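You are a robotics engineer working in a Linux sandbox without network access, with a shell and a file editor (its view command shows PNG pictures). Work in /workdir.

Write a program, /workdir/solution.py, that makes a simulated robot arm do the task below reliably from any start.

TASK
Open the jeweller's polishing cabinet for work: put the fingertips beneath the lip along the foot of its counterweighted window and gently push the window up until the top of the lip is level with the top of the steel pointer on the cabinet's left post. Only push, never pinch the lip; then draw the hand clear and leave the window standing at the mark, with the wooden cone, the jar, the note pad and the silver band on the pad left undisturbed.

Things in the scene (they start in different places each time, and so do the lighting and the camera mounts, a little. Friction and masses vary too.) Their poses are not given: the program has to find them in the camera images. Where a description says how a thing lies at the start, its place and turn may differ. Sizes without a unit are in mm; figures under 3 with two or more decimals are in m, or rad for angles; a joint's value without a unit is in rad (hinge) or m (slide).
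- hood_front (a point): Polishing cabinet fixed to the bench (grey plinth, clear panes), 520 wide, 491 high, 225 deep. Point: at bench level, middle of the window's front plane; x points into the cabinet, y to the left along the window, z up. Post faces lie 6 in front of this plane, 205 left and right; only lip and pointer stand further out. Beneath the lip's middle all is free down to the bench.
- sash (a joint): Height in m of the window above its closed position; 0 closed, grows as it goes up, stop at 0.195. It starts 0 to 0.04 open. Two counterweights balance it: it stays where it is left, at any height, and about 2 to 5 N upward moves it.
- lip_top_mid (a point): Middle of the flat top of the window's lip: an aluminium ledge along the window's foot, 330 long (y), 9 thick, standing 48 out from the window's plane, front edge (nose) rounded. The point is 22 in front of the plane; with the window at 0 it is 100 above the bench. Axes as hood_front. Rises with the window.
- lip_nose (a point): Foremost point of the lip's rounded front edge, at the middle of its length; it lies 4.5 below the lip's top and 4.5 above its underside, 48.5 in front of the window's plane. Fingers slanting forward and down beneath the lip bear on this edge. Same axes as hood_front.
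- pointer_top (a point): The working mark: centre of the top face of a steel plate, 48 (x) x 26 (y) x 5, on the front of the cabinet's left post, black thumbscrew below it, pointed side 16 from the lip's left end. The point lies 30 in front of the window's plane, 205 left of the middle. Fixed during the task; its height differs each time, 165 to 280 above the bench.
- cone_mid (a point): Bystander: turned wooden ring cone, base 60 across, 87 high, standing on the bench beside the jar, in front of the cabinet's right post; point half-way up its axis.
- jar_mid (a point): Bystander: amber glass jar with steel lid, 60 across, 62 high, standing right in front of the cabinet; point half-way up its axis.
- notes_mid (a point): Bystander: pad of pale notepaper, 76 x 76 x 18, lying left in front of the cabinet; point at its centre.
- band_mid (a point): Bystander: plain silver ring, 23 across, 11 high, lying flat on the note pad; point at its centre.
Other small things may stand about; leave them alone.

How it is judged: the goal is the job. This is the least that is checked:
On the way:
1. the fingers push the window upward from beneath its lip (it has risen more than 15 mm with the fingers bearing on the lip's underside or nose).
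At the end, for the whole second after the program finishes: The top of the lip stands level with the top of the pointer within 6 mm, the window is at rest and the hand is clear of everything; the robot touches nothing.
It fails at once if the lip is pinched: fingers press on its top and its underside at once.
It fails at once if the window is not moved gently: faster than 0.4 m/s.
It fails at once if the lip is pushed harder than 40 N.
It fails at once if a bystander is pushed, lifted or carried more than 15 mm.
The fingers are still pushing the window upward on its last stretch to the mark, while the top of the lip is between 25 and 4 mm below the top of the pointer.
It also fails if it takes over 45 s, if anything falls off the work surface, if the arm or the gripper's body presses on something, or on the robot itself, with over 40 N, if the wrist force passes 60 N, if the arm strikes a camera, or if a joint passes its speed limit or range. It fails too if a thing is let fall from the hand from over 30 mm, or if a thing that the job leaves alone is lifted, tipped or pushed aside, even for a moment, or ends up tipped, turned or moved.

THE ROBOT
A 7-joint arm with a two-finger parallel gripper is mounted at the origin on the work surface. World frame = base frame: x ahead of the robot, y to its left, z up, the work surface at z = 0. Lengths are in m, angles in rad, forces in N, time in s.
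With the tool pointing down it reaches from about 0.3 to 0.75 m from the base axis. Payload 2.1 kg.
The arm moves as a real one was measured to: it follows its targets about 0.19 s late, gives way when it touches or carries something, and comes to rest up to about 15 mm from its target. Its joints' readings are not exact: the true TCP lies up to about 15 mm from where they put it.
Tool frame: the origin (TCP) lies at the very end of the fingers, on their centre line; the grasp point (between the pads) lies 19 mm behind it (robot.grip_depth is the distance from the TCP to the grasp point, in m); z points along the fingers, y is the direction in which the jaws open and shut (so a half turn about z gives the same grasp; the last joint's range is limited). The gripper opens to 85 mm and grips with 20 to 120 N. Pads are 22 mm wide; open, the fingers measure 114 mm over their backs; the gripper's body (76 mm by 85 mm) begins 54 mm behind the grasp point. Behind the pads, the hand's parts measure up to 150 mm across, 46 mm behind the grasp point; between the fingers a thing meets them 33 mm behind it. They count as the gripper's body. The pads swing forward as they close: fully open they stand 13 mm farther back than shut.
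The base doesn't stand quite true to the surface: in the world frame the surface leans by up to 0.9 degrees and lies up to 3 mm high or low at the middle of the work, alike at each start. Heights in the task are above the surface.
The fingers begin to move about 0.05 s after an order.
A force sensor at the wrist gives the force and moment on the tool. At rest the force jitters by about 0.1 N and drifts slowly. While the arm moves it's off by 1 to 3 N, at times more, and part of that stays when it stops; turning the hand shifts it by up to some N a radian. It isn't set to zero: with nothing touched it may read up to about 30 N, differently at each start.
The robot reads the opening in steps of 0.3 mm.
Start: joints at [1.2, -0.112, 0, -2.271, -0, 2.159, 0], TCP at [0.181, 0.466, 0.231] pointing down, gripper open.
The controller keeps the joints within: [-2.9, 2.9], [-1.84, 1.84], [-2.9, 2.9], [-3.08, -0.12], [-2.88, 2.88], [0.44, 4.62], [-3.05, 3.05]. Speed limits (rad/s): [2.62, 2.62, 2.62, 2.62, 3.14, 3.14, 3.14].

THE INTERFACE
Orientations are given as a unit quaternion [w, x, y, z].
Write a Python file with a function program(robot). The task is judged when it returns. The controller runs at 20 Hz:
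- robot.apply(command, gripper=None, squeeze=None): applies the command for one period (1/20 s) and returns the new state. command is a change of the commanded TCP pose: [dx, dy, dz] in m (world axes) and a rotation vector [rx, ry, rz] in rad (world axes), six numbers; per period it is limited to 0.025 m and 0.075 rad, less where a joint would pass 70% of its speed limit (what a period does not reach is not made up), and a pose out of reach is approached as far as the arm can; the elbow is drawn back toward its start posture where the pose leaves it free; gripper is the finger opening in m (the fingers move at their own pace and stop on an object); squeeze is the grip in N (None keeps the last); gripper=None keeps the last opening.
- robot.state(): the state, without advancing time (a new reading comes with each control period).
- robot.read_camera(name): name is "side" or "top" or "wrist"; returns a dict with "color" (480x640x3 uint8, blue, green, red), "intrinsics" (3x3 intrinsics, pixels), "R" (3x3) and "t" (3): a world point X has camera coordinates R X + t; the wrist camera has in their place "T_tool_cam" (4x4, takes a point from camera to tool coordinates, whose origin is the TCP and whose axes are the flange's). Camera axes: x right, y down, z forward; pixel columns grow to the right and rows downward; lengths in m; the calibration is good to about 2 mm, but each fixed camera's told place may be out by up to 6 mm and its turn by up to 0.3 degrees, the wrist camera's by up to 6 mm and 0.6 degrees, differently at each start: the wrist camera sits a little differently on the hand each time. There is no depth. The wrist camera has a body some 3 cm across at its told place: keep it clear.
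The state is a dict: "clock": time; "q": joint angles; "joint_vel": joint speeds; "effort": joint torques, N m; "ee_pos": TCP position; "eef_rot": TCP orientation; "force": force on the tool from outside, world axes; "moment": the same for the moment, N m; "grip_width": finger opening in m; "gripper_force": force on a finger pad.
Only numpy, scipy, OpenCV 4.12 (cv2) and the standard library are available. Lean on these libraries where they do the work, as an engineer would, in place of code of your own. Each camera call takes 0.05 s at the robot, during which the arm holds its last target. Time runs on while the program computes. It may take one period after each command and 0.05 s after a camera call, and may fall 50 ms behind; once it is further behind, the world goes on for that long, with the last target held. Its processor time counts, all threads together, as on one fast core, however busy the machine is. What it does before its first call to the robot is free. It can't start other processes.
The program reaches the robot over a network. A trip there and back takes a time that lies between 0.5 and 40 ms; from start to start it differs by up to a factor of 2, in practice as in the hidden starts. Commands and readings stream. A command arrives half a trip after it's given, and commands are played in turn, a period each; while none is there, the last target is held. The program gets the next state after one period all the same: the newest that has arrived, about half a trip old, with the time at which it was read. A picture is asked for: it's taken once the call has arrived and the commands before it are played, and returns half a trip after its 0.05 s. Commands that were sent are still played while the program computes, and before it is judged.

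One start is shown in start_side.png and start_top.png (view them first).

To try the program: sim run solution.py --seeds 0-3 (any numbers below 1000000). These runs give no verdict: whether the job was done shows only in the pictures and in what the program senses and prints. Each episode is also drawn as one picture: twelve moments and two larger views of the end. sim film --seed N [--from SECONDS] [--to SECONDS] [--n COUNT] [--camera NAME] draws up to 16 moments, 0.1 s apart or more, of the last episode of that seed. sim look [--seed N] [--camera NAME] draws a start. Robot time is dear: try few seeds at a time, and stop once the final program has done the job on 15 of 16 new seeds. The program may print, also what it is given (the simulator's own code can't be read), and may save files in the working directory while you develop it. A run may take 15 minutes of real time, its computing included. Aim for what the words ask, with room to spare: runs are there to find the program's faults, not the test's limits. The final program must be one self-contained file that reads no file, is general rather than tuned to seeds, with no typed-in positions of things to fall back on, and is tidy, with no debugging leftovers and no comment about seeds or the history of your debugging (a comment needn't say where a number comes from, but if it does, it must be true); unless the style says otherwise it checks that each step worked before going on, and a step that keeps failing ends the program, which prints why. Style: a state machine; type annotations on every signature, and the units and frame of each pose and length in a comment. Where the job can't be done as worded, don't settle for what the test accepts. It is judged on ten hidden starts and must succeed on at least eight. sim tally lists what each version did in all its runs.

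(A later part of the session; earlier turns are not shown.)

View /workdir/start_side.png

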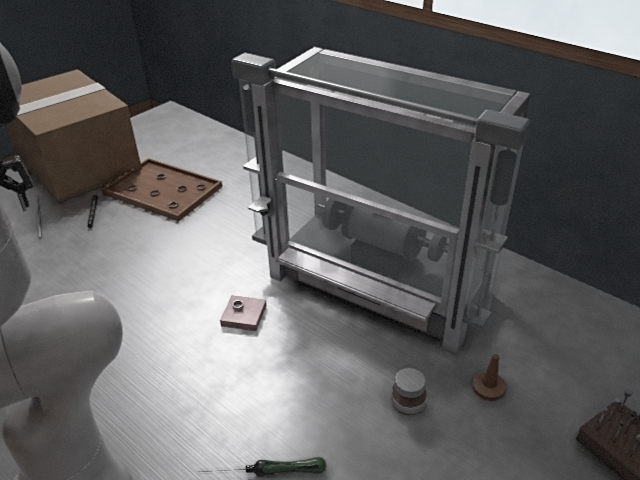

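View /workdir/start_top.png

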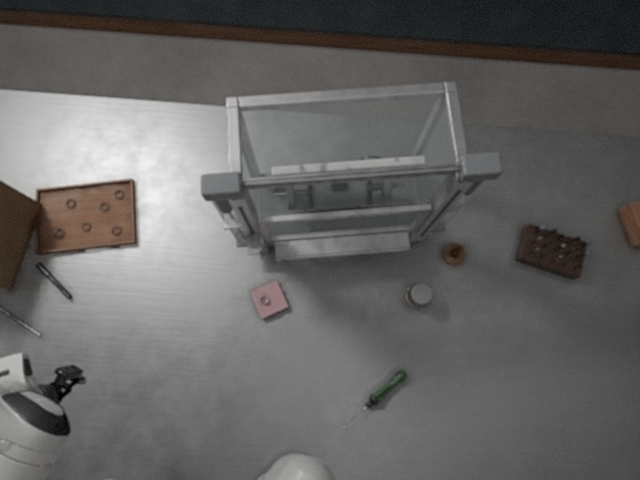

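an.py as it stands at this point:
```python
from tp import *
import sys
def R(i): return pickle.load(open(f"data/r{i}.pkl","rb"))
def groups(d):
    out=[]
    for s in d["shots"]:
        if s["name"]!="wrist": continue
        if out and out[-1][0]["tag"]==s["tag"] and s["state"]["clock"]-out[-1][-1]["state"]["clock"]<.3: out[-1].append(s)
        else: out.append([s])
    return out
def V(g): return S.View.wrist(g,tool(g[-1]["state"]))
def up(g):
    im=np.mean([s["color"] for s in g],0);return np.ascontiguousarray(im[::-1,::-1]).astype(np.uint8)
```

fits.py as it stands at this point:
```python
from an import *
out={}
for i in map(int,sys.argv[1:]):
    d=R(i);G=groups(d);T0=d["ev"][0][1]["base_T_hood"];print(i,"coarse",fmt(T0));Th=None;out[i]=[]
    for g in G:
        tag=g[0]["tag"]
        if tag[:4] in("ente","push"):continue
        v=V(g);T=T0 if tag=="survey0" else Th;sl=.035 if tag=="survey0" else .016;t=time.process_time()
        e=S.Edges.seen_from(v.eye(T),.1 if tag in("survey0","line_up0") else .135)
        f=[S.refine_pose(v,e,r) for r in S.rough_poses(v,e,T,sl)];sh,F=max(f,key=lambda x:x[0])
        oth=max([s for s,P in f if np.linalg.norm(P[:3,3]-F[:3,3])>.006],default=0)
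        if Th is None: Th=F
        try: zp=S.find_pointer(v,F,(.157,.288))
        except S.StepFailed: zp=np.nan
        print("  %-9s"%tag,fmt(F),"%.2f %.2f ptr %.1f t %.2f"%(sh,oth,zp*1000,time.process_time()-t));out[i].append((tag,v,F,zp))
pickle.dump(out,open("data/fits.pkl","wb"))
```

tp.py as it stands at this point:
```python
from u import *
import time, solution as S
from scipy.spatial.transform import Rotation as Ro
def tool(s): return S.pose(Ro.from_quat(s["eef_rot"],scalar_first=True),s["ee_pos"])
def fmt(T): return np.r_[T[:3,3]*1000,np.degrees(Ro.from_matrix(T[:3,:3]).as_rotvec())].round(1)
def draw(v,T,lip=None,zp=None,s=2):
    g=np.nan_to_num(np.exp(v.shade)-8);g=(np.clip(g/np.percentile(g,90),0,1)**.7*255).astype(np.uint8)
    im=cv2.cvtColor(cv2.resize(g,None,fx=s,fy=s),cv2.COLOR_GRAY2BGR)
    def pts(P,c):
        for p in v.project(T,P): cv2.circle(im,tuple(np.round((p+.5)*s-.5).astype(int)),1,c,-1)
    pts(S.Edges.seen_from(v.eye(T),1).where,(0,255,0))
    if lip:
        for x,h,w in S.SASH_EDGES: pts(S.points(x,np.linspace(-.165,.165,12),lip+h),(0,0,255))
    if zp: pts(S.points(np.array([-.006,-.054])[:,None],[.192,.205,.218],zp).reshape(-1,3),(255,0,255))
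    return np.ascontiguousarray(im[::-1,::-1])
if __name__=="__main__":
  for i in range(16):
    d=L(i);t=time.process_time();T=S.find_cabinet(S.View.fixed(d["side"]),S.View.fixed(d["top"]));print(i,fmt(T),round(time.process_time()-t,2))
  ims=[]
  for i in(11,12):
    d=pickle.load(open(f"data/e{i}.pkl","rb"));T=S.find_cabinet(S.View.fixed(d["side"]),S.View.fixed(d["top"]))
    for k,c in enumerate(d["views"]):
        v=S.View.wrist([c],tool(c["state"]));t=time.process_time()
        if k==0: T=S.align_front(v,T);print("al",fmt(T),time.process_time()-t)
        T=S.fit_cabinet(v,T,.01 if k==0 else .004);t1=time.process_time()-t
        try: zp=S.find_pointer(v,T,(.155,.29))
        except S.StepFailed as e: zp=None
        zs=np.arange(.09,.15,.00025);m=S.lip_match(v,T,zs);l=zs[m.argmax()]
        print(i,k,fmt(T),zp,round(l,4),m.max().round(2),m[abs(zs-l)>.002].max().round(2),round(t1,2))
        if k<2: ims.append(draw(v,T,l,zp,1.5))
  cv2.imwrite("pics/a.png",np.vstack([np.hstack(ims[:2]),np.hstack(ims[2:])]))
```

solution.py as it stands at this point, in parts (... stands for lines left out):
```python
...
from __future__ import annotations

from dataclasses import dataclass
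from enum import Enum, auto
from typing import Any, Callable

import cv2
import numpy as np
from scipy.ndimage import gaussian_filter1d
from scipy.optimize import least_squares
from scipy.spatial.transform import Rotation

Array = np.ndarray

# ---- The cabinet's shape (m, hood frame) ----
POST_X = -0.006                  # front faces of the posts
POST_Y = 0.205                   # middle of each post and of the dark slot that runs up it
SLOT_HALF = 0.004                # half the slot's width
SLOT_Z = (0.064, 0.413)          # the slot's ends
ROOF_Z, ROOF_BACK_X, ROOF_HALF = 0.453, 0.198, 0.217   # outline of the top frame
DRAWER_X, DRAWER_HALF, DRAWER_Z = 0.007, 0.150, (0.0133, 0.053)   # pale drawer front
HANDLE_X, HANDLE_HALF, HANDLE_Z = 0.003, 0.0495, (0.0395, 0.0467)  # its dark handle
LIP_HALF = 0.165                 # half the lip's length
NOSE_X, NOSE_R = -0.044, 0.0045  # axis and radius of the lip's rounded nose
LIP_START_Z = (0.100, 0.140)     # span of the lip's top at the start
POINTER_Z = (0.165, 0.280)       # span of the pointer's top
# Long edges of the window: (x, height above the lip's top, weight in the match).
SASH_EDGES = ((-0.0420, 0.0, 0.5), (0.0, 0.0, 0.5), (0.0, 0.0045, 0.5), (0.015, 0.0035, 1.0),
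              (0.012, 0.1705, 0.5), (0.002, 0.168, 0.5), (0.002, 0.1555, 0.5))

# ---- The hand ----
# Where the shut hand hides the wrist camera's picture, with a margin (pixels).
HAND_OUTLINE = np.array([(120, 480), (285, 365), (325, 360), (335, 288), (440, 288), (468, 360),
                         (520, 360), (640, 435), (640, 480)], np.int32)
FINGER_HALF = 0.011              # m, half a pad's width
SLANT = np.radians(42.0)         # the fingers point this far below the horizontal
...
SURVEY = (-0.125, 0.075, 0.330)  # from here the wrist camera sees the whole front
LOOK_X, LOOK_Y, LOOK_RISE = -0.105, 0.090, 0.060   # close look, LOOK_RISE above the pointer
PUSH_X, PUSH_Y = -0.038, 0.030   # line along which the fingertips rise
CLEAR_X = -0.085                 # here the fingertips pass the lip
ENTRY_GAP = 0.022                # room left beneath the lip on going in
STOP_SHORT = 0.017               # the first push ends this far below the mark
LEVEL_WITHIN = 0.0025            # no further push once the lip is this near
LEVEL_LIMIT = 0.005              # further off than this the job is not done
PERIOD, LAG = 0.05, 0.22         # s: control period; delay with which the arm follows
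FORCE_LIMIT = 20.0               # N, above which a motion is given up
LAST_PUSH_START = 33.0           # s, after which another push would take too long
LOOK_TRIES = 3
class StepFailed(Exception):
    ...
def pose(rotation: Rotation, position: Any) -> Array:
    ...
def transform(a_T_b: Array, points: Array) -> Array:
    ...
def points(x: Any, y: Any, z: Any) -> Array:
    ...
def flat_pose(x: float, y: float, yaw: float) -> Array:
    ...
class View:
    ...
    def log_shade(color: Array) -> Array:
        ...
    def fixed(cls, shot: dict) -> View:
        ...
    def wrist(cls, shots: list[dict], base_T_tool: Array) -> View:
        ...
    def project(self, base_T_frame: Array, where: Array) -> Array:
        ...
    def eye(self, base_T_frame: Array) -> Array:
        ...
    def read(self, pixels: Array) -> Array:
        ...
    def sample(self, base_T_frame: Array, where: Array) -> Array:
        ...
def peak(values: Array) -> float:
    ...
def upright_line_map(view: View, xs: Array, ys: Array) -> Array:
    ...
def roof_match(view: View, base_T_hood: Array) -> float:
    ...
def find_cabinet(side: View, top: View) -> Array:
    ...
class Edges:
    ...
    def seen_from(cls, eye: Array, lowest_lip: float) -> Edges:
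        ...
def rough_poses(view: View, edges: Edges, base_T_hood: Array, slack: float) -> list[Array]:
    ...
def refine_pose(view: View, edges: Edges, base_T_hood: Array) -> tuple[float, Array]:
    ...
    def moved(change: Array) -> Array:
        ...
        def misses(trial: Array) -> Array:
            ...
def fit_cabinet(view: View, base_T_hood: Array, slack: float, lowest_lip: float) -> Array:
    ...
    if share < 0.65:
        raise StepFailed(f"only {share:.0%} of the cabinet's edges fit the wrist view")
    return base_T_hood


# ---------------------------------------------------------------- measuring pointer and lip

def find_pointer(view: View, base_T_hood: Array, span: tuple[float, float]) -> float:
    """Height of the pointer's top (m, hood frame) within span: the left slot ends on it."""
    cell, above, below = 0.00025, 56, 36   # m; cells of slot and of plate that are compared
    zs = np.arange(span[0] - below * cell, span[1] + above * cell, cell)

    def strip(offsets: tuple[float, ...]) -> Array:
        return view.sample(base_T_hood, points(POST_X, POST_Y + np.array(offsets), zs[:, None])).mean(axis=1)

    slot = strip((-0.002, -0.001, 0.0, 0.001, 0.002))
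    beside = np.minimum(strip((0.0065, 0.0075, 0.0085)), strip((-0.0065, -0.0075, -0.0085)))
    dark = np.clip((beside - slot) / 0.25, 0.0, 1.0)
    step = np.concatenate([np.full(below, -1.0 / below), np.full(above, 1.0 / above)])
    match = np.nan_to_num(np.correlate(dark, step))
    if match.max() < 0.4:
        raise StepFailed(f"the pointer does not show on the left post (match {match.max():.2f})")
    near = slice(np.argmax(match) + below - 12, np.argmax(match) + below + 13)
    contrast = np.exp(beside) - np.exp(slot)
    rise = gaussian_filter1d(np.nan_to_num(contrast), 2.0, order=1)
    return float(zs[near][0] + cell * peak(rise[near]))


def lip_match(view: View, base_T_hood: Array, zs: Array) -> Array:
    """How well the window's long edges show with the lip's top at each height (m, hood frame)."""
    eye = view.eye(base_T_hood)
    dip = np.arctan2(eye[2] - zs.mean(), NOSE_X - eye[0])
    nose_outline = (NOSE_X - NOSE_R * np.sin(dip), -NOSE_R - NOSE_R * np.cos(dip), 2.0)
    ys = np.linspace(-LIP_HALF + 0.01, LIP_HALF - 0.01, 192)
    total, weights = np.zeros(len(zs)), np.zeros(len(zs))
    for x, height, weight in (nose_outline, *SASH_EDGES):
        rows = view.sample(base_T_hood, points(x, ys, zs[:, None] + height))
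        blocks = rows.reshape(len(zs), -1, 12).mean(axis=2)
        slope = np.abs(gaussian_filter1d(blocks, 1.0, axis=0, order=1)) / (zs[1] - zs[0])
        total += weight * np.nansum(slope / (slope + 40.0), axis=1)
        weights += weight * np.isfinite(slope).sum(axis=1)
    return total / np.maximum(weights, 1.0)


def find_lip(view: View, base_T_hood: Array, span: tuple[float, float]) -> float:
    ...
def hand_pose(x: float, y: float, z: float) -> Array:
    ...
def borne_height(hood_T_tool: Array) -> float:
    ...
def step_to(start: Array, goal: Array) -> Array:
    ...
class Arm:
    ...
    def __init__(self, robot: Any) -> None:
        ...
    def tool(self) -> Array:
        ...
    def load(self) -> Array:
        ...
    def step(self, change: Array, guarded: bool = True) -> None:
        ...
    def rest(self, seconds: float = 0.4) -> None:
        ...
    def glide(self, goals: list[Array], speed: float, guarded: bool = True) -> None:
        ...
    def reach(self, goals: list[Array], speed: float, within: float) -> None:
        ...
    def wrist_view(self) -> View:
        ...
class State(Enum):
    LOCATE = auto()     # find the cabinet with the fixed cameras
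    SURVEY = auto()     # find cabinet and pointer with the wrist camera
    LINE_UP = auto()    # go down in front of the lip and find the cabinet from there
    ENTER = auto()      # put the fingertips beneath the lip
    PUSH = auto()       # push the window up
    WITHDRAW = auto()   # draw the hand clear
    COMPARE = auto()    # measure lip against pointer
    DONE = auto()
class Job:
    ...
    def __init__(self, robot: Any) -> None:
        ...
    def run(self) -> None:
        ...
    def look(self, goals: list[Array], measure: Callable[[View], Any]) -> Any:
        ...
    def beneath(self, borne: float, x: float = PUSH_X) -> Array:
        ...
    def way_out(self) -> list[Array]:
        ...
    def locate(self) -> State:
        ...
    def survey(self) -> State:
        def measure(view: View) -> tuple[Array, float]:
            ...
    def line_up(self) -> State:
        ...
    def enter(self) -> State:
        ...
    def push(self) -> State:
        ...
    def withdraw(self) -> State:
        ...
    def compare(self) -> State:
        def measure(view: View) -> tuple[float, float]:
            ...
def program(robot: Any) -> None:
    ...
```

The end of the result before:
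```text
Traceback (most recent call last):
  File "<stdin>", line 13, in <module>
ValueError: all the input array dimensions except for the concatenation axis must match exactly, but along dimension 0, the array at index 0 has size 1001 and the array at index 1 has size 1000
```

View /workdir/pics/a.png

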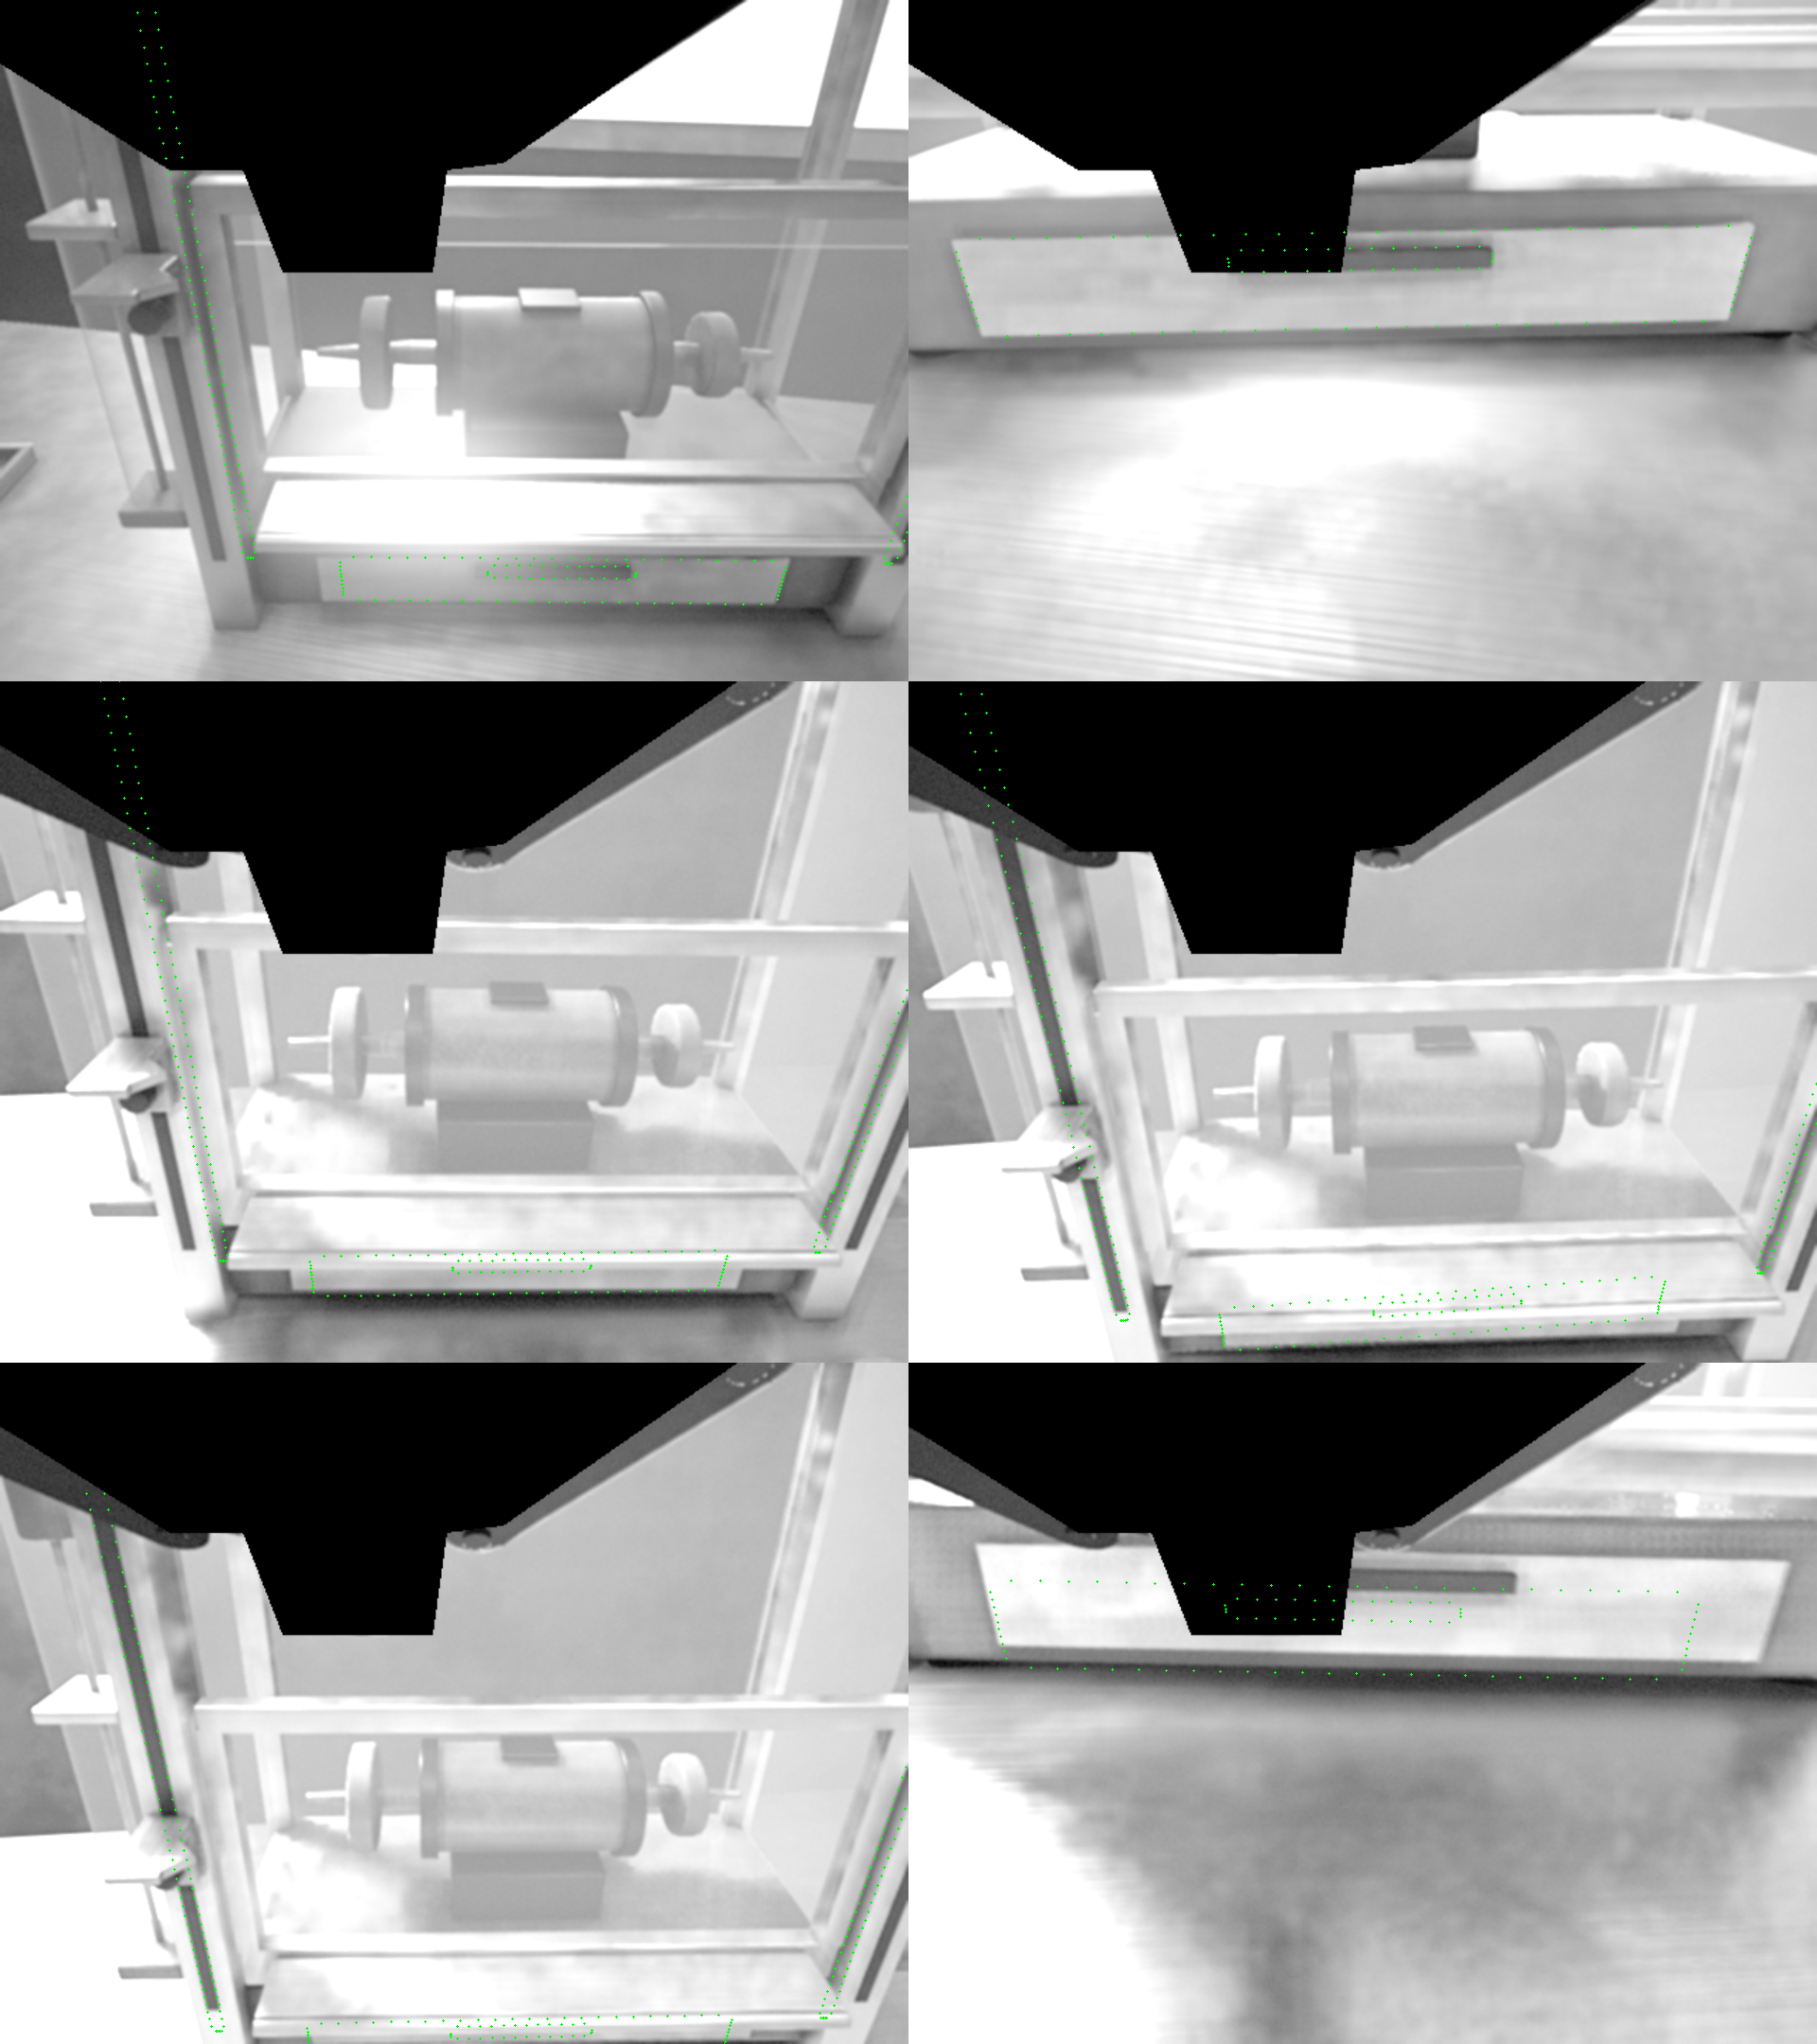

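```bash
cd /workdir; cat > pp.py <<'E'
from an import *
F=pickle.load(open("data/fits.pkl","rb"));rows=[]
for i in (0,2,4,5,6,7):
    t=[];z0=F[i][0][3]
    for tag,v,T,zp in F[i]:
        if tag=="line_up0":continue
        ys=.25-np.arange(240)*.0004;zs=z0+.03-np.arange(250)*.0004
        g=np.nan_to_num(np.exp(v.sample(T,S.points(-.006,ys,zs[:,None])))-8);im=cv2.cvtColor((np.clip(g/np.percentile(g,99),0,1)*255).astype(np.uint8),cv2.COLOR_GRAY2BGR)
        r=int((zs[0]-zp)/.0004);cv2.line(im,(60,r),(85,r),(0,0,255));cv2.putText(im,f"{i} {tag}",(2,12),0,.45,(0,255,255));t.append(im)
    rows.append(np.hstack(t[:1]+t[-3:]))
cv2.imwrite("pics/a.png",np.hstack([np.vstack(rows[:3]),np.vstack(rows[3:])]))
E
python3 pp.py
```

View /workdir/pics/a.png

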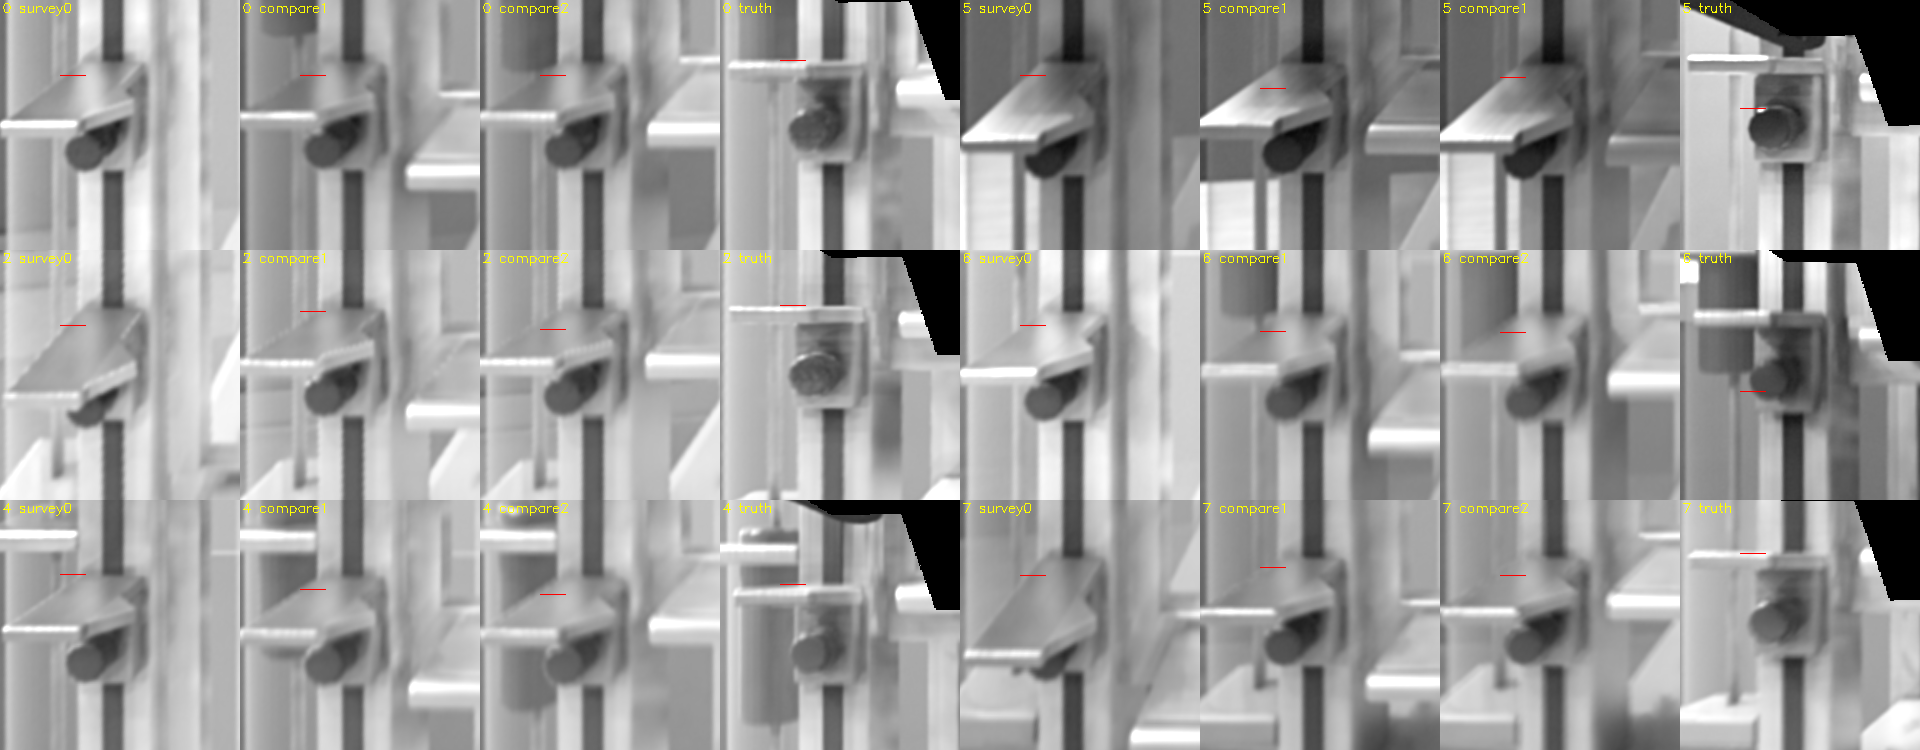

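```bash
cd /workdir; python3 - <<'E'
s=open("solution.py").read()
a=s.index("def find_pointer");b=s.index("def lip_match")
s=s[:a]+'''def find_pointer(view: View, base_T_hood: Array, span: tuple[float, float]) -> float:
    """Height of the pointer's top (m, hood frame) within span, from the gap it makes in the left slot."""
    cell = 0.00025
    zs = np.arange(*span, cell)

    def strip(x: float, offsets: tuple[float, ...], heights: Array) -> Array:
        return view.sample(base_T_hood, points(x, POST_Y + np.array(offsets), heights[:, None])).mean(axis=1)

    def slot_end(x: float, heights: Array, outward: float) -> Array:
        """0 to 1: the slot stops sharply at these heights and runs on upward (+1) or downward (-1)."""
        middle = (-0.002, -0.001, 0.0, 0.001, 0.002)
        step = strip(x, middle, heights - outward * 0.0012) - strip(x, middle, heights + outward * 0.0012)
        dark = [np.minimum(strip(x, (0.007, 0.008), level), strip(x, (-0.007, -0.008), level))
                - strip(x, middle, level) for level in heights + outward * np.array([[0.004], [0.008], [0.012]])]
        step, dark = (np.maximum(np.nan_to_num(value), 0.0) for value in (step, dark))
        return np.sqrt(step / (step + 0.15) * np.mean(dark / (dark + 0.15), axis=0))

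    # Follow the line of sight past the carriage's lower edge on to the post.
    eye = view.eye(base_T_hood)
    lower = eye[2] + (zs - CARRIAGE_HEIGHT - eye[2]) * (POST_X - eye[0]) / (CARRIAGE_X - eye[0])
    match = np.sqrt(slot_end(POST_X, zs, 1.0) * maximum_filter1d(slot_end(POST_X, lower, -1.0), 13))
    if match.max() < 0.45:
        raise StepFailed(f"the pointer does not show on the left post (match {match.max():.2f})")
    near = zs[np.argmax(match)] + cell * np.arange(-16, 17)
    fall = -gaussian_filter1d(np.exp(strip(POST_X, (-0.002, -0.001, 0.0, 0.001, 0.002), near)), 1.5, order=1)
    return float(near[8] + cell * peak(fall[8:-8]))


'''+s[b:]
s=s.replace("import gaussian_filter1d","import gaussian_filter1d, maximum_filter1d")
s=s.replace("# Long edges of","CARRIAGE_X, CARRIAGE_HEIGHT = -0.015, 0.040   # the pointer's carriage: its face; its reach below the top\n# Long edges of")
s=s.replace("    if match.max() < 0.45:","    global DBG;DBG=(match.max(),match[abs(zs-zs[match.argmax()])>.004].max())\n    if match.max() < 0.45:")
open("solution.py","w").write(s)
t=open("fits.py").read().replace('''print("  %-9s"%tag,fmt(F),''','''lip=""
        if tag[:4] in("comp","trut","surv"):
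            zs=np.arange(zp-.04,zp+.015,.00025) if tag[0]!="s" else np.arange(.095,.145,.00025)
            if np.isfinite(zp): m=S.lip_match(v,F,zs);l=zs[m.argmax()];lip="lip %.1f d %.1f (%.2f %.2f)"%(l*1000,(l-zp)*1000,m.max(),m[abs(zs-l)>.002].max())
        print("  %-9s"%tag,fmt(F),np.round(S.DBG,2),lip,''').replace("if Th is None: Th=F","if Th is None: Th=F;print('  borne',[round(e[1]['borne']*1000,1) for e in d['ev'] if e[0][:4]=='push'])")
open("fits.py","w").write(t)
E
export OMP_NUM_THREADS=1 OPENBLAS_NUM_THREADS=1; python3 fits.py 0 1 2 3 4 5 6 7 11 12 | grep -v line_up
```

```text
0 coarse [679.9  -1.2   0.    0.    0.  -11.5]
  borne [210.5, 225.4]
  survey0   [682.6  -6.5  15.4  -0.3  -1.1 -10.3] [0.82 0.48] lip 121.0 d -112.6 (0.71 0.53) 0.96 0.67 ptr 233.6 t 0.40
  compare1  [681.4  -7.6  14.3  -0.5  -0.6 -10.5] [0.81 0.4 ] lip 213.1 d -20.2 (0.64 0.53) 0.85 0.00 ptr 233.4 t 0.15
  compare2  [680.8  -6.9  14.5  -0.5  -0.3 -10.4] [0.79 0.39] lip 226.0 d -7.2 (0.62 0.53) 0.86 0.00 ptr 233.2 t 0.15
  truth     [681.6  -6.   16.3  -0.5  -0.2 -10.5] [0.84 0.32] lip 226.9 d -7.2 (0.71 0.64) 0.73 0.00 ptr 234.1 t 0.16
1 coarse [647.9  51.1   0.    0.    0.   10.5]
  borne [249.3]
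  survey0   [653.3  40.4  14.8   0.3  -1.9  11.3] [0.78 0.35] lip 122.5 d -137.1 (0.71 0.49) 0.94 0.78 ptr 259.6 t 0.42
  truth     [631.7  29.1  23.5   0.2  -2.    9.4] [0.65 0.29] lip 248.1 d -1.7 (0.73 0.70) 0.86 0.00 ptr 249.9 t 0.14
2 coarse [683.9 -87.    0.    0.    0.  -10. ]
  borne [162.1, 179.4]
  survey0   [687.6 -91.3  11.7   0.2  -0.8  -8.6] [0.8  0.37] lip 110.5 d -75.0 (0.61 0.44) 0.90 0.66 ptr 185.5 t 0.47
  compare1  [685.2 -89.4   9.2   0.3  -0.2  -8.2] [0.8  0.44] lip 167.2 d -18.2 (0.59 0.54) 0.90 0.00 ptr 185.4 t 0.18
  compare2  [684.8 -89.5   8.9   0.2  -0.   -8.3] [0.79 0.45] lip 182.7 d -2.7 (0.59 0.47) 0.81 0.00 ptr 185.4 t 0.18
  truth     [685.6 -86.5  10.1  -0.   -0.3  -8.7] [0.85 0.24] lip 184.3 d -2.2 (0.78 0.60) 0.88 0.00 ptr 186.6 t 0.14
3 coarse [ 678.  -113.9    0.     0.     0.     1. ]
  borne [200.1, 220.3]
  survey0   [ 681.8 -117.5   11.7   -0.1   -1.4    2.6] [0.81 0.43] lip 129.0 d -90.2 (0.70 0.50) 0.93 0.62 ptr 219.2 t 0.39
  compare1  [ 678.4 -118.     9.5   -0.4   -0.7    2.5] [0.82 0.47] lip 197.7 d -21.0 (0.58 0.50) 0.95 0.00 ptr 218.7 t 0.14
  compare2  [ 678.5 -118.3    9.3   -0.4   -0.8    2.5] [0.82 0.43] lip 219.0 d 0.0 (0.59 0.51) 0.95 0.00 ptr 219.0 t 0.14
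  truth     [ 680.8 -114.4   11.6   -0.5   -0.7    2.5] [0.84 0.47] lip 218.0 d -1.0 (0.68 0.54) 0.89 0.00 ptr 219.0 t 0.17
4 coarse [657.9  20.9   0.    0.    0.  -10.5]
  borne [238.6, 260.3]
  survey0   [671.2  18.3   8.1  -0.3  -0.9  -8.7] [0.8  0.37] lip 133.8 d -122.4 (0.66 0.51) 0.94 0.67 ptr 256.2 t 0.48
  compare1  [670.   16.9   7.7  -0.6   0.1  -8.7] [0.76 0.4 ] lip 232.4 d -23.2 (0.55 0.42) 0.81 0.00 ptr 255.6 t 0.17
  compare2  [670.1  16.    7.4  -0.6   0.1  -8.7] [0.76 0.35] lip 254.4 d -1.2 (0.55 0.42) 0.79 0.00 ptr 255.7 t 0.17
  truth     [666.7  15.2  13.6  -0.4  -0.9  -8.6] [0.8  0.34] lip 254.4 d 2.0 (0.69 0.60) 0.89 0.85 ptr 252.4 t 0.16
5 coarse [678.   21.4   0.    0.    0.   -5.5]
  borne [213.4]
  survey0   [685.2  23.1   6.2   0.2  -0.9  -4.3] [0.86 0.53] lip 101.0 d -110.0 (0.64 0.45) 0.95 0.69 ptr 211.0 t 0.50
  survey0   [685.   22.6   6.3   0.2  -0.7  -4.3] [0.86 0.48] lip 101.0 d -110.2 (0.65 0.46) 0.92 0.68 ptr 211.2 t 0.48
  survey0   [684.9  22.1   6.6   0.1  -0.6  -4.4] [0.85 0.44] lip 100.8 d -109.9 (0.61 0.45) 0.91 0.81 ptr 210.6 t 0.47
  compare1  [684.4  24.3   4.    0.2  -0.5  -4.1] [0.86 0.51] lip 205.8 d -5.5 (0.66 0.63) 0.93 0.00 ptr 211.3 t 0.19
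  compare1  [684.5  23.8   5.2   0.1  -0.5  -4.1] [0.86 0.5 ] lip 205.2 d -5.5 (0.61 0.58) 0.85 0.00 ptr 210.7 t 0.18
  compare1  [684.7  23.1   5.4   0.1  -0.5  -4.1] [0.86 0.57] lip 205.5 d -5.0 (0.58 0.45) 0.96 0.00 ptr 210.5 t 0.19
  truth     [684.   27.5   3.4   0.1  -0.3  -4.2] [0.63 0.31] lip 205.4 d -7.7 (0.83 0.60) 0.84 0.00 ptr 213.2 t 0.17
6 coarse [682.  -56.3   0.    0.    0.   -3. ]
  borne [218.9, 238.2]
  survey0   [685.7 -57.5  14.   -0.   -1.3  -2.1] [0.84 0.47] lip 127.0 d -114.6 (0.61 0.48) 0.95 0.58 ptr 241.6 t 0.54
  compare1  [685.5 -58.9  14.6  -0.5  -0.7  -2. ] [0.8  0.46] lip 214.5 d -26.7 (0.55 0.52) 0.86 0.00 ptr 241.3 t 0.20
  compare2  [685.5 -59.3  14.1  -0.5  -0.8  -2. ] [0.79 0.4 ] lip 234.2 d -5.2 (0.62 0.50) 0.85 0.00 ptr 239.5 t 0.20
  truth     [688.5 -55.5  15.1  -0.3  -1.5  -1.7] [0.84 0.5 ] lip 236.5 d -5.5 (0.72 0.59) 0.68 0.00 ptr 242.0 t 0.16
7 coarse [672.   47.3   0.    0.    0.   -7. ]
  borne [139.4, 167.1]
  survey0   [683.6  42.1  14.1  -0.1  -1.3  -5.1] [0.81 0.38] lip 131.0 d -33.2 (0.70 0.51) 0.94 0.65 ptr 164.2 t 0.51
  compare1  [681.6  40.8  11.8  -0.3  -0.9  -5.1] [0.83 0.41] lip 133.2 d -31.0 (0.60 0.54) 0.95 0.00 ptr 164.2 t 0.17
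  compare2  [681.8  40.7  11.7  -0.3  -0.9  -5.1] [0.81 0.43] lip 165.1 d 0.8 (0.60 0.55) 0.93 0.00 ptr 164.4 t 0.17
  truth     [682.5  43.   14.5  -0.8  -0.3  -6.1] [0.83 0.55] lip 165.5 d -1.0 (0.68 0.56) 0.77 0.00 ptr 166.5 t 0.16
11 coarse [641.9 -31.1   0.    0.    0.  -11. ]
  borne [157.0, 164.6]
  survey0   [655.1 -28.7  12.7   0.4  -1.1  -9.5] [0.82 0.35] lip 137.0 d -34.6 (0.75 0.52) 0.93 0.71 ptr 171.6 t 0.52
  compare1  [653.2 -27.5   9.6   0.4  -0.7  -9.3] [0.82 0.37] lip 163.8 d -8.2 (0.56 0.46) 0.95 0.00 ptr 172.1 t 0.18
  compare2  [653.3 -27.5   9.7   0.4  -0.7  -9.3] [0.81 0.38] lip 171.0 d -1.2 (0.58 0.47) 0.96 0.00 ptr 172.3 t 0.19
  truth     [652.6 -24.3  10.7   0.1  -0.6  -9.5] [0.85 0.23] lip 171.6 d -1.0 (0.75 0.61) 0.91 0.00 ptr 172.6 t 0.17
12 coarse [615.9  47.2   0.    0.    0.   -8. ]
  borne []
  survey0   [620.6  40.5  12.9   0.1  -1.1  -6.7] [0.89 0.52] lip 134.8 d -106.8 (0.69 0.52) 0.93 0.66 ptr 241.6 t 0.50
```

```bash
cd /workdir; cat > lp.py <<'E'
from an import *
F=pickle.load(open("data/fits.pkl","rb"));t=[]
for i in F:
    for tag,v,T,zp in F[i]:
        if tag[:4]!="comp":continue
        zs=np.arange(zp-.04,zp+.015,.00025);l=zs[S.lip_match(v,T,zs).argmax()]
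        e=v.eye(T);ys=.175-np.arange(200)*.0015;zs=l+.035-np.arange(300)*.0002;X=-.046
        g=np.nan_to_num(np.exp(v.sample(T,S.points(X,ys,zs[:,None])))-8);im=cv2.cvtColor((np.clip(g/np.percentile(g,99),0,1)*255).astype(np.uint8),cv2.COLOR_GRAY2BGR)
        dip=np.arctan2(e[2]-l,S.NOSE_X-e[0])
        for x,h,w in ((S.NOSE_X-.0045*np.sin(dip),-.0045-.0045*np.cos(dip),2),)+S.SASH_EDGES:
            z=e[2]+(l+h-e[2])*(X-e[0])/(x-e[0]);r=int(round((zs[0]-z)/.0002));cv2.line(im,(90,r),(105,r),(0,0,255))
        cv2.putText(im,f"{i} {tag}",(2,12),0,.45,(0,255,255));t.append(im)
while len(t)%6:t.append(t[0]*0)
cv2.imwrite("pics/a.png",cv2.resize(np.vstack([np.hstack(t[k:k+6]) for k in range(0,len(t),6)]),None,fx=1.5,fy=1.5))
E
python3 lp.py
```

View /workdir/pics/a.png

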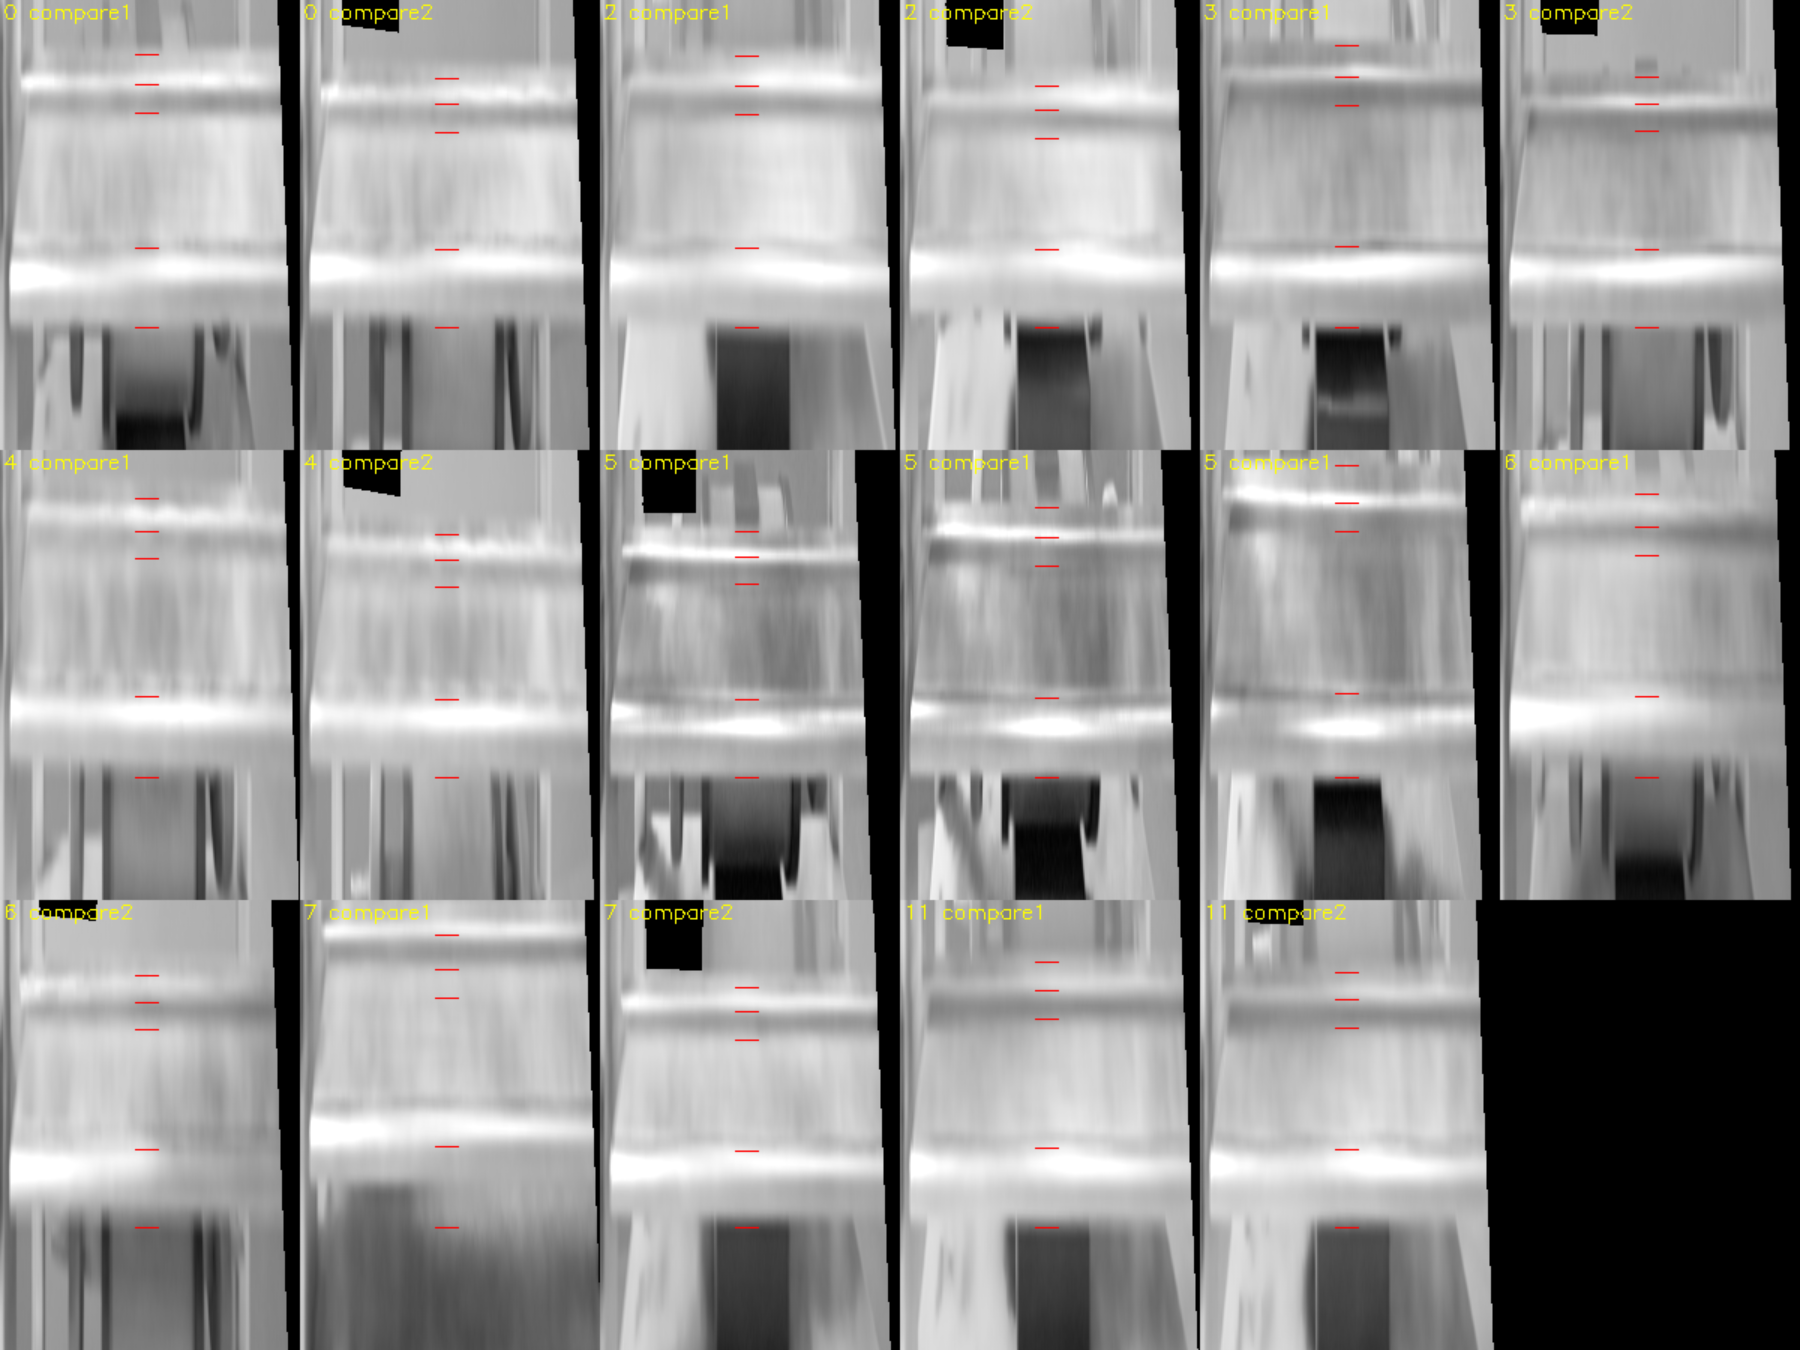

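```bash
cd /workdir; cat > lq.py <<'E'
from an import *
from scipy.ndimage import gaussian_filter1d as g1
F=pickle.load(open("data/fits.pkl","rb"));P={0:[],-.043:[],.015:[]};dz=np.arange(-.012,.012,.00025)
for i in F:
    for tag,v,T,zp in F[i]:
        if tag[:4] not in("comp","surv"):continue
        zs=np.arange(zp-.04,zp+.015,.00025) if tag[0]=="c" else np.arange(.095,.145,.00025);l=zs[S.lip_match(v,T,zs).argmax()]
        if(i,tag)==(7,"compare1"):l+=.005
        e=v.eye(T);dip=np.arctan2(e[2]-l,S.NOSE_X-e[0]);ys=np.linspace(-.1,.155,192)
        def sl(x,h):
            b=np.exp(v.sample(T,S.points(x,ys,l+h+dz[:,None]))).reshape(len(dz),-1,8).mean(2);return g1(b,1,axis=0,order=1)/.25/g1(b,12,axis=0)
        s=np.nanmean(abs(sl(S.NOSE_X-.0045*np.sin(dip),-.0045-.0045*np.cos(dip))),1);w=abs(dz)<.002;o=dz[w][s[w].argmax()];l+=o
        r=[]
        for x in P:P[x].append(np.nanmedian(sl(x,0),1) if x<.01 else np.nanmean(abs(sl(x,0)),1))
        a,b,c=(P[x][-1] for x in P)
        w=(dz>.002)&(dz<.007);w2=(dz>-.002)&(dz<.003);w3=abs(dz)<.003
        print(i,tag,"dip %.0f o %.2f l %.1f sil %.2f| rail %.2f %.2f junc %.2f %.2f nose %.2f %.2f"%(np.degrees(dip),o*1e3,l*1e3,s.max(),dz[w][a[w].argmax()]*1e3,a[w].max(),dz[w2][a[w2].argmin()]*1e3,a[w2].min(),dz[w3][b[w3].argmin()]*1e3,b[w3].min()))
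for k in range(12,90,2):print("%.1f"%(dz[k]*1e3),*["%6.3f %5.3f |"%(np.median(np.array(P[x])[:,k]),np.std(np.array(P[x])[:,k])) for x in P])
E
python3 lq.py
```

```text
0 survey0 dip 45 o 0.50 l 121.5 sil 0.21| rail 4.00 0.11 junc -1.50 -0.09 nose -0.75 -0.11
0 compare1 dip 27 o 0.25 l 213.4 sil 0.15| rail 3.50 0.16 junc -0.50 -0.08 nose -1.25 -0.10
0 compare2 dip 24 o 1.00 l 227.0 sil 0.13| rail 3.75 0.14 junc 0.00 -0.07 nose -1.25 -0.10
1 survey0 dip 46 o 0.50 l 123.0 sil 0.12| rail 5.25 0.19 junc -1.75 -0.19 nose 0.25 -0.11
2 survey0 dip 46 o 0.00 l 110.5 sil 0.13| rail 4.50 0.11 junc -0.25 -0.14 nose 0.50 -0.10
2 compare1 dip 27 o 0.00 l 167.2 sil 0.14| rail 3.75 0.13 junc -0.50 -0.09 nose -1.50 -0.08
2 compare2 dip 23 o 0.00 l 182.7 sil 0.16| rail 4.50 0.11 junc 1.00 -0.07 nose 0.00 -0.07
3 survey0 dip 45 o 0.50 l 129.5 sil 0.27| rail 3.75 0.14 junc -1.25 -0.11 nose -0.75 -0.15
3 compare1 dip 29 o -0.25 l 197.4 sil 0.24| rail 4.25 0.18 junc 0.00 -0.07 nose -0.25 -0.19
3 compare2 dip 24 o 0.00 l 219.0 sil 0.18| rail 3.75 0.23 junc 0.25 -0.05 nose -0.50 -0.17
4 survey0 dip 43 o 0.75 l 134.5 sil 0.18| rail 3.75 0.10 junc -1.25 -0.05 nose -1.00 -0.13
4 compare1 dip 28 o 1.25 l 233.6 sil 0.11| rail 4.00 0.11 junc -0.25 -0.03 nose -0.75 -0.10
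4 compare2 dip 23 o 0.50 l 254.9 sil 0.11| rail 4.25 0.11 junc 0.50 -0.03 nose -0.50 -0.09
5 survey0 dip 47 o 0.50 l 101.5 sil 0.10| rail 4.00 0.13 junc -1.00 -0.07 nose -1.75 -0.11
5 survey0 dip 50 o 0.50 l 101.5 sil 0.24| rail 4.75 0.13 junc -1.00 -0.10 nose -0.50 -0.10
5 survey0 dip 52 o -2.00 l 98.8 sil nan| rail 6.75 0.11 junc 1.75 -0.09 nose 2.00 -0.09
5 compare1 dip 24 o 0.00 l 205.8 sil 0.26| rail 3.75 0.32 junc -1.25 -0.03 nose -0.75 -0.17
5 compare1 dip 27 o 0.00 l 205.2 sil 0.25| rail 4.25 0.28 junc -1.50 -0.03 nose -0.75 -0.15
5 compare1 dip 33 o -0.50 l 205.0 sil 0.25| rail 4.75 0.23 junc -1.00 -0.02 nose 0.00 -0.14
6 survey0 dip 44 o 0.50 l 127.5 sil 0.14| rail 3.50 0.18 junc -1.00 -0.11 nose -0.75 -0.11
6 compare1 dip 29 o 1.75 l 216.3 sil 0.10| rail 3.50 0.10 junc 0.25 -0.08 nose -1.50 -0.07
6 compare2 dip 25 o 1.75 l 236.0 sil 0.11| rail 3.00 0.10 junc -0.50 -0.07 nose -1.75 -0.06
7 survey0 dip 43 o 0.75 l 131.8 sil 0.20| rail 3.75 0.14 junc -1.00 -0.10 nose -0.75 -0.11
7 compare1 dip 29 o 1.00 l 139.2 sil 0.13| rail 3.50 0.18 junc -0.50 -0.10 nose -1.00 -0.11
7 compare2 dip 23 o 1.00 l 166.1 sil 0.17| rail 3.75 0.19 junc 0.00 -0.10 nose -1.00 -0.12
11 survey0 dip 42 o 0.25 l 137.3 sil 0.28| rail 4.00 0.12 junc -0.75 -0.15 nose 0.00 -0.12
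11 compare1 dip 27 o 0.75 l 164.6 sil 0.15| rail 3.25 0.12 junc -0.75 -0.09 nose -1.25 -0.09
11 compare2 dip 25 o 0.75 l 171.8 sil 0.13| rail 3.00 0.14 junc -1.00 -0.09 nose -1.25 -0.09
12 survey0 dip 43 o 1.00 l 135.8 sil 0.22| rail 3.75 0.14 junc -1.00 -0.08 nose -2.00 -0.12
-9.0  0.001 0.006 |  0.033 0.035 |  0.034 0.044 |
-8.5  0.001 0.006 |  0.013 0.025 |  0.047 0.047 |
-8.0  0.003 0.006 |  0.009 0.026 |  0.059 0.045 |
-7.5  0.003 0.005 |  0.008 0.030 |  0.071 0.040 |
-7.0  0.004 0.005 |  0.020 0.034 |  0.070 0.032 |
-6.5  0.003 0.006 |  0.039 0.035 |  0.061 0.023 |
-6.0  0.001 0.007 |  0.058 0.033 |  0.048 0.019 |
-5.5  0.001 0.009 |  0.071 0.026 |  0.044 0.019 |
-5.0  0.002 0.012 |  0.089 0.028 |  0.034 0.022 |
-4.5  0.000 0.015 |  0.103 0.041 |  0.034 0.022 |
-4.0 -0.006 0.020 |  0.081 0.048 |  0.039 0.033 |
-3.5 -0.009 0.025 |  0.049 0.048 |  0.035 0.047 |
-3.0 -0.015 0.029 |  0.003 0.054 |  0.042 0.057 |
-2.5 -0.029 0.033 | -0.025 0.050 |  0.091 0.066 |
-2.0 -0.045 0.037 | -0.059 0.048 |  0.077 0.074 |
-1.5 -0.061 0.038 | -0.092 0.047 |  0.055 0.072 |
-1.0 -0.073 0.037 | -0.099 0.038 |  0.031 0.055 |
-0.5 -0.072 0.034 | -0.094 0.037 |  0.021 0.046 |
0.0 -0.068 0.029 | -0.077 0.033 |  0.028 0.052 |
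0.5 -0.042 0.025 | -0.044 0.034 |  0.036 0.056 |
1.0 -0.022 0.026 |  0.003 0.035 |  0.036 0.041 |
1.5  0.004 0.030 |  0.035 0.040 |  0.024 0.028 |
2.0  0.039 0.036 |  0.030 0.054 |  0.030 0.026 |
2.5  0.070 0.040 |  0.012 0.056 |  0.038 0.029 |
3.0  0.097 0.047 | -0.000 0.048 |  0.041 0.034 |
3.5  0.123 0.056 | -0.006 0.031 |  0.050 0.036 |
4.0  0.131 0.057 | -0.004 0.019 |  0.064 0.033 |
4.5  0.110 0.043 | -0.003 0.014 |  0.066 0.027 |
5.0  0.075 0.057 | -0.004 0.018 |  0.057 0.021 |
5.5  0.022 0.080 | -0.004 0.018 |  0.034 0.016 |
6.0 -0.019 0.084 | -0.003 0.015 |  0.017 0.016 |
6.5 -0.058 0.070 | -0.001 0.009 |  0.010 0.017 |
7.0 -0.057 0.053 | -0.000 0.007 |  0.007 0.016 |
7.5 -0.042 0.043 | -0.001 0.005 |  0.006 0.014 |
8.0 -0.033 0.038 | -0.001 0.006 |  0.006 0.011 |
8.5 -0.023 0.029 | -0.001 0.005 |  0.005 0.007 |
9.0 -0.016 0.024 | -0.000 0.004 |  0.005 0.005 |
9.5 -0.008 0.026 |  0.002 0.005 |  0.005 0.004 |
10.0 -0.009 0.027 |  0.000 0.006 |  0.005 0.004 |
/workdir/lq.py:12: RuntimeWarning: Mean of empty slice
  s=np.nanmean(abs(sl(S.NOSE_X-.0045*np.sin(dip),-.0045-.0045*np.cos(dip))),1);w=abs(dz)<.002;o=dz[w][s[w].argmax()];l+=o
```

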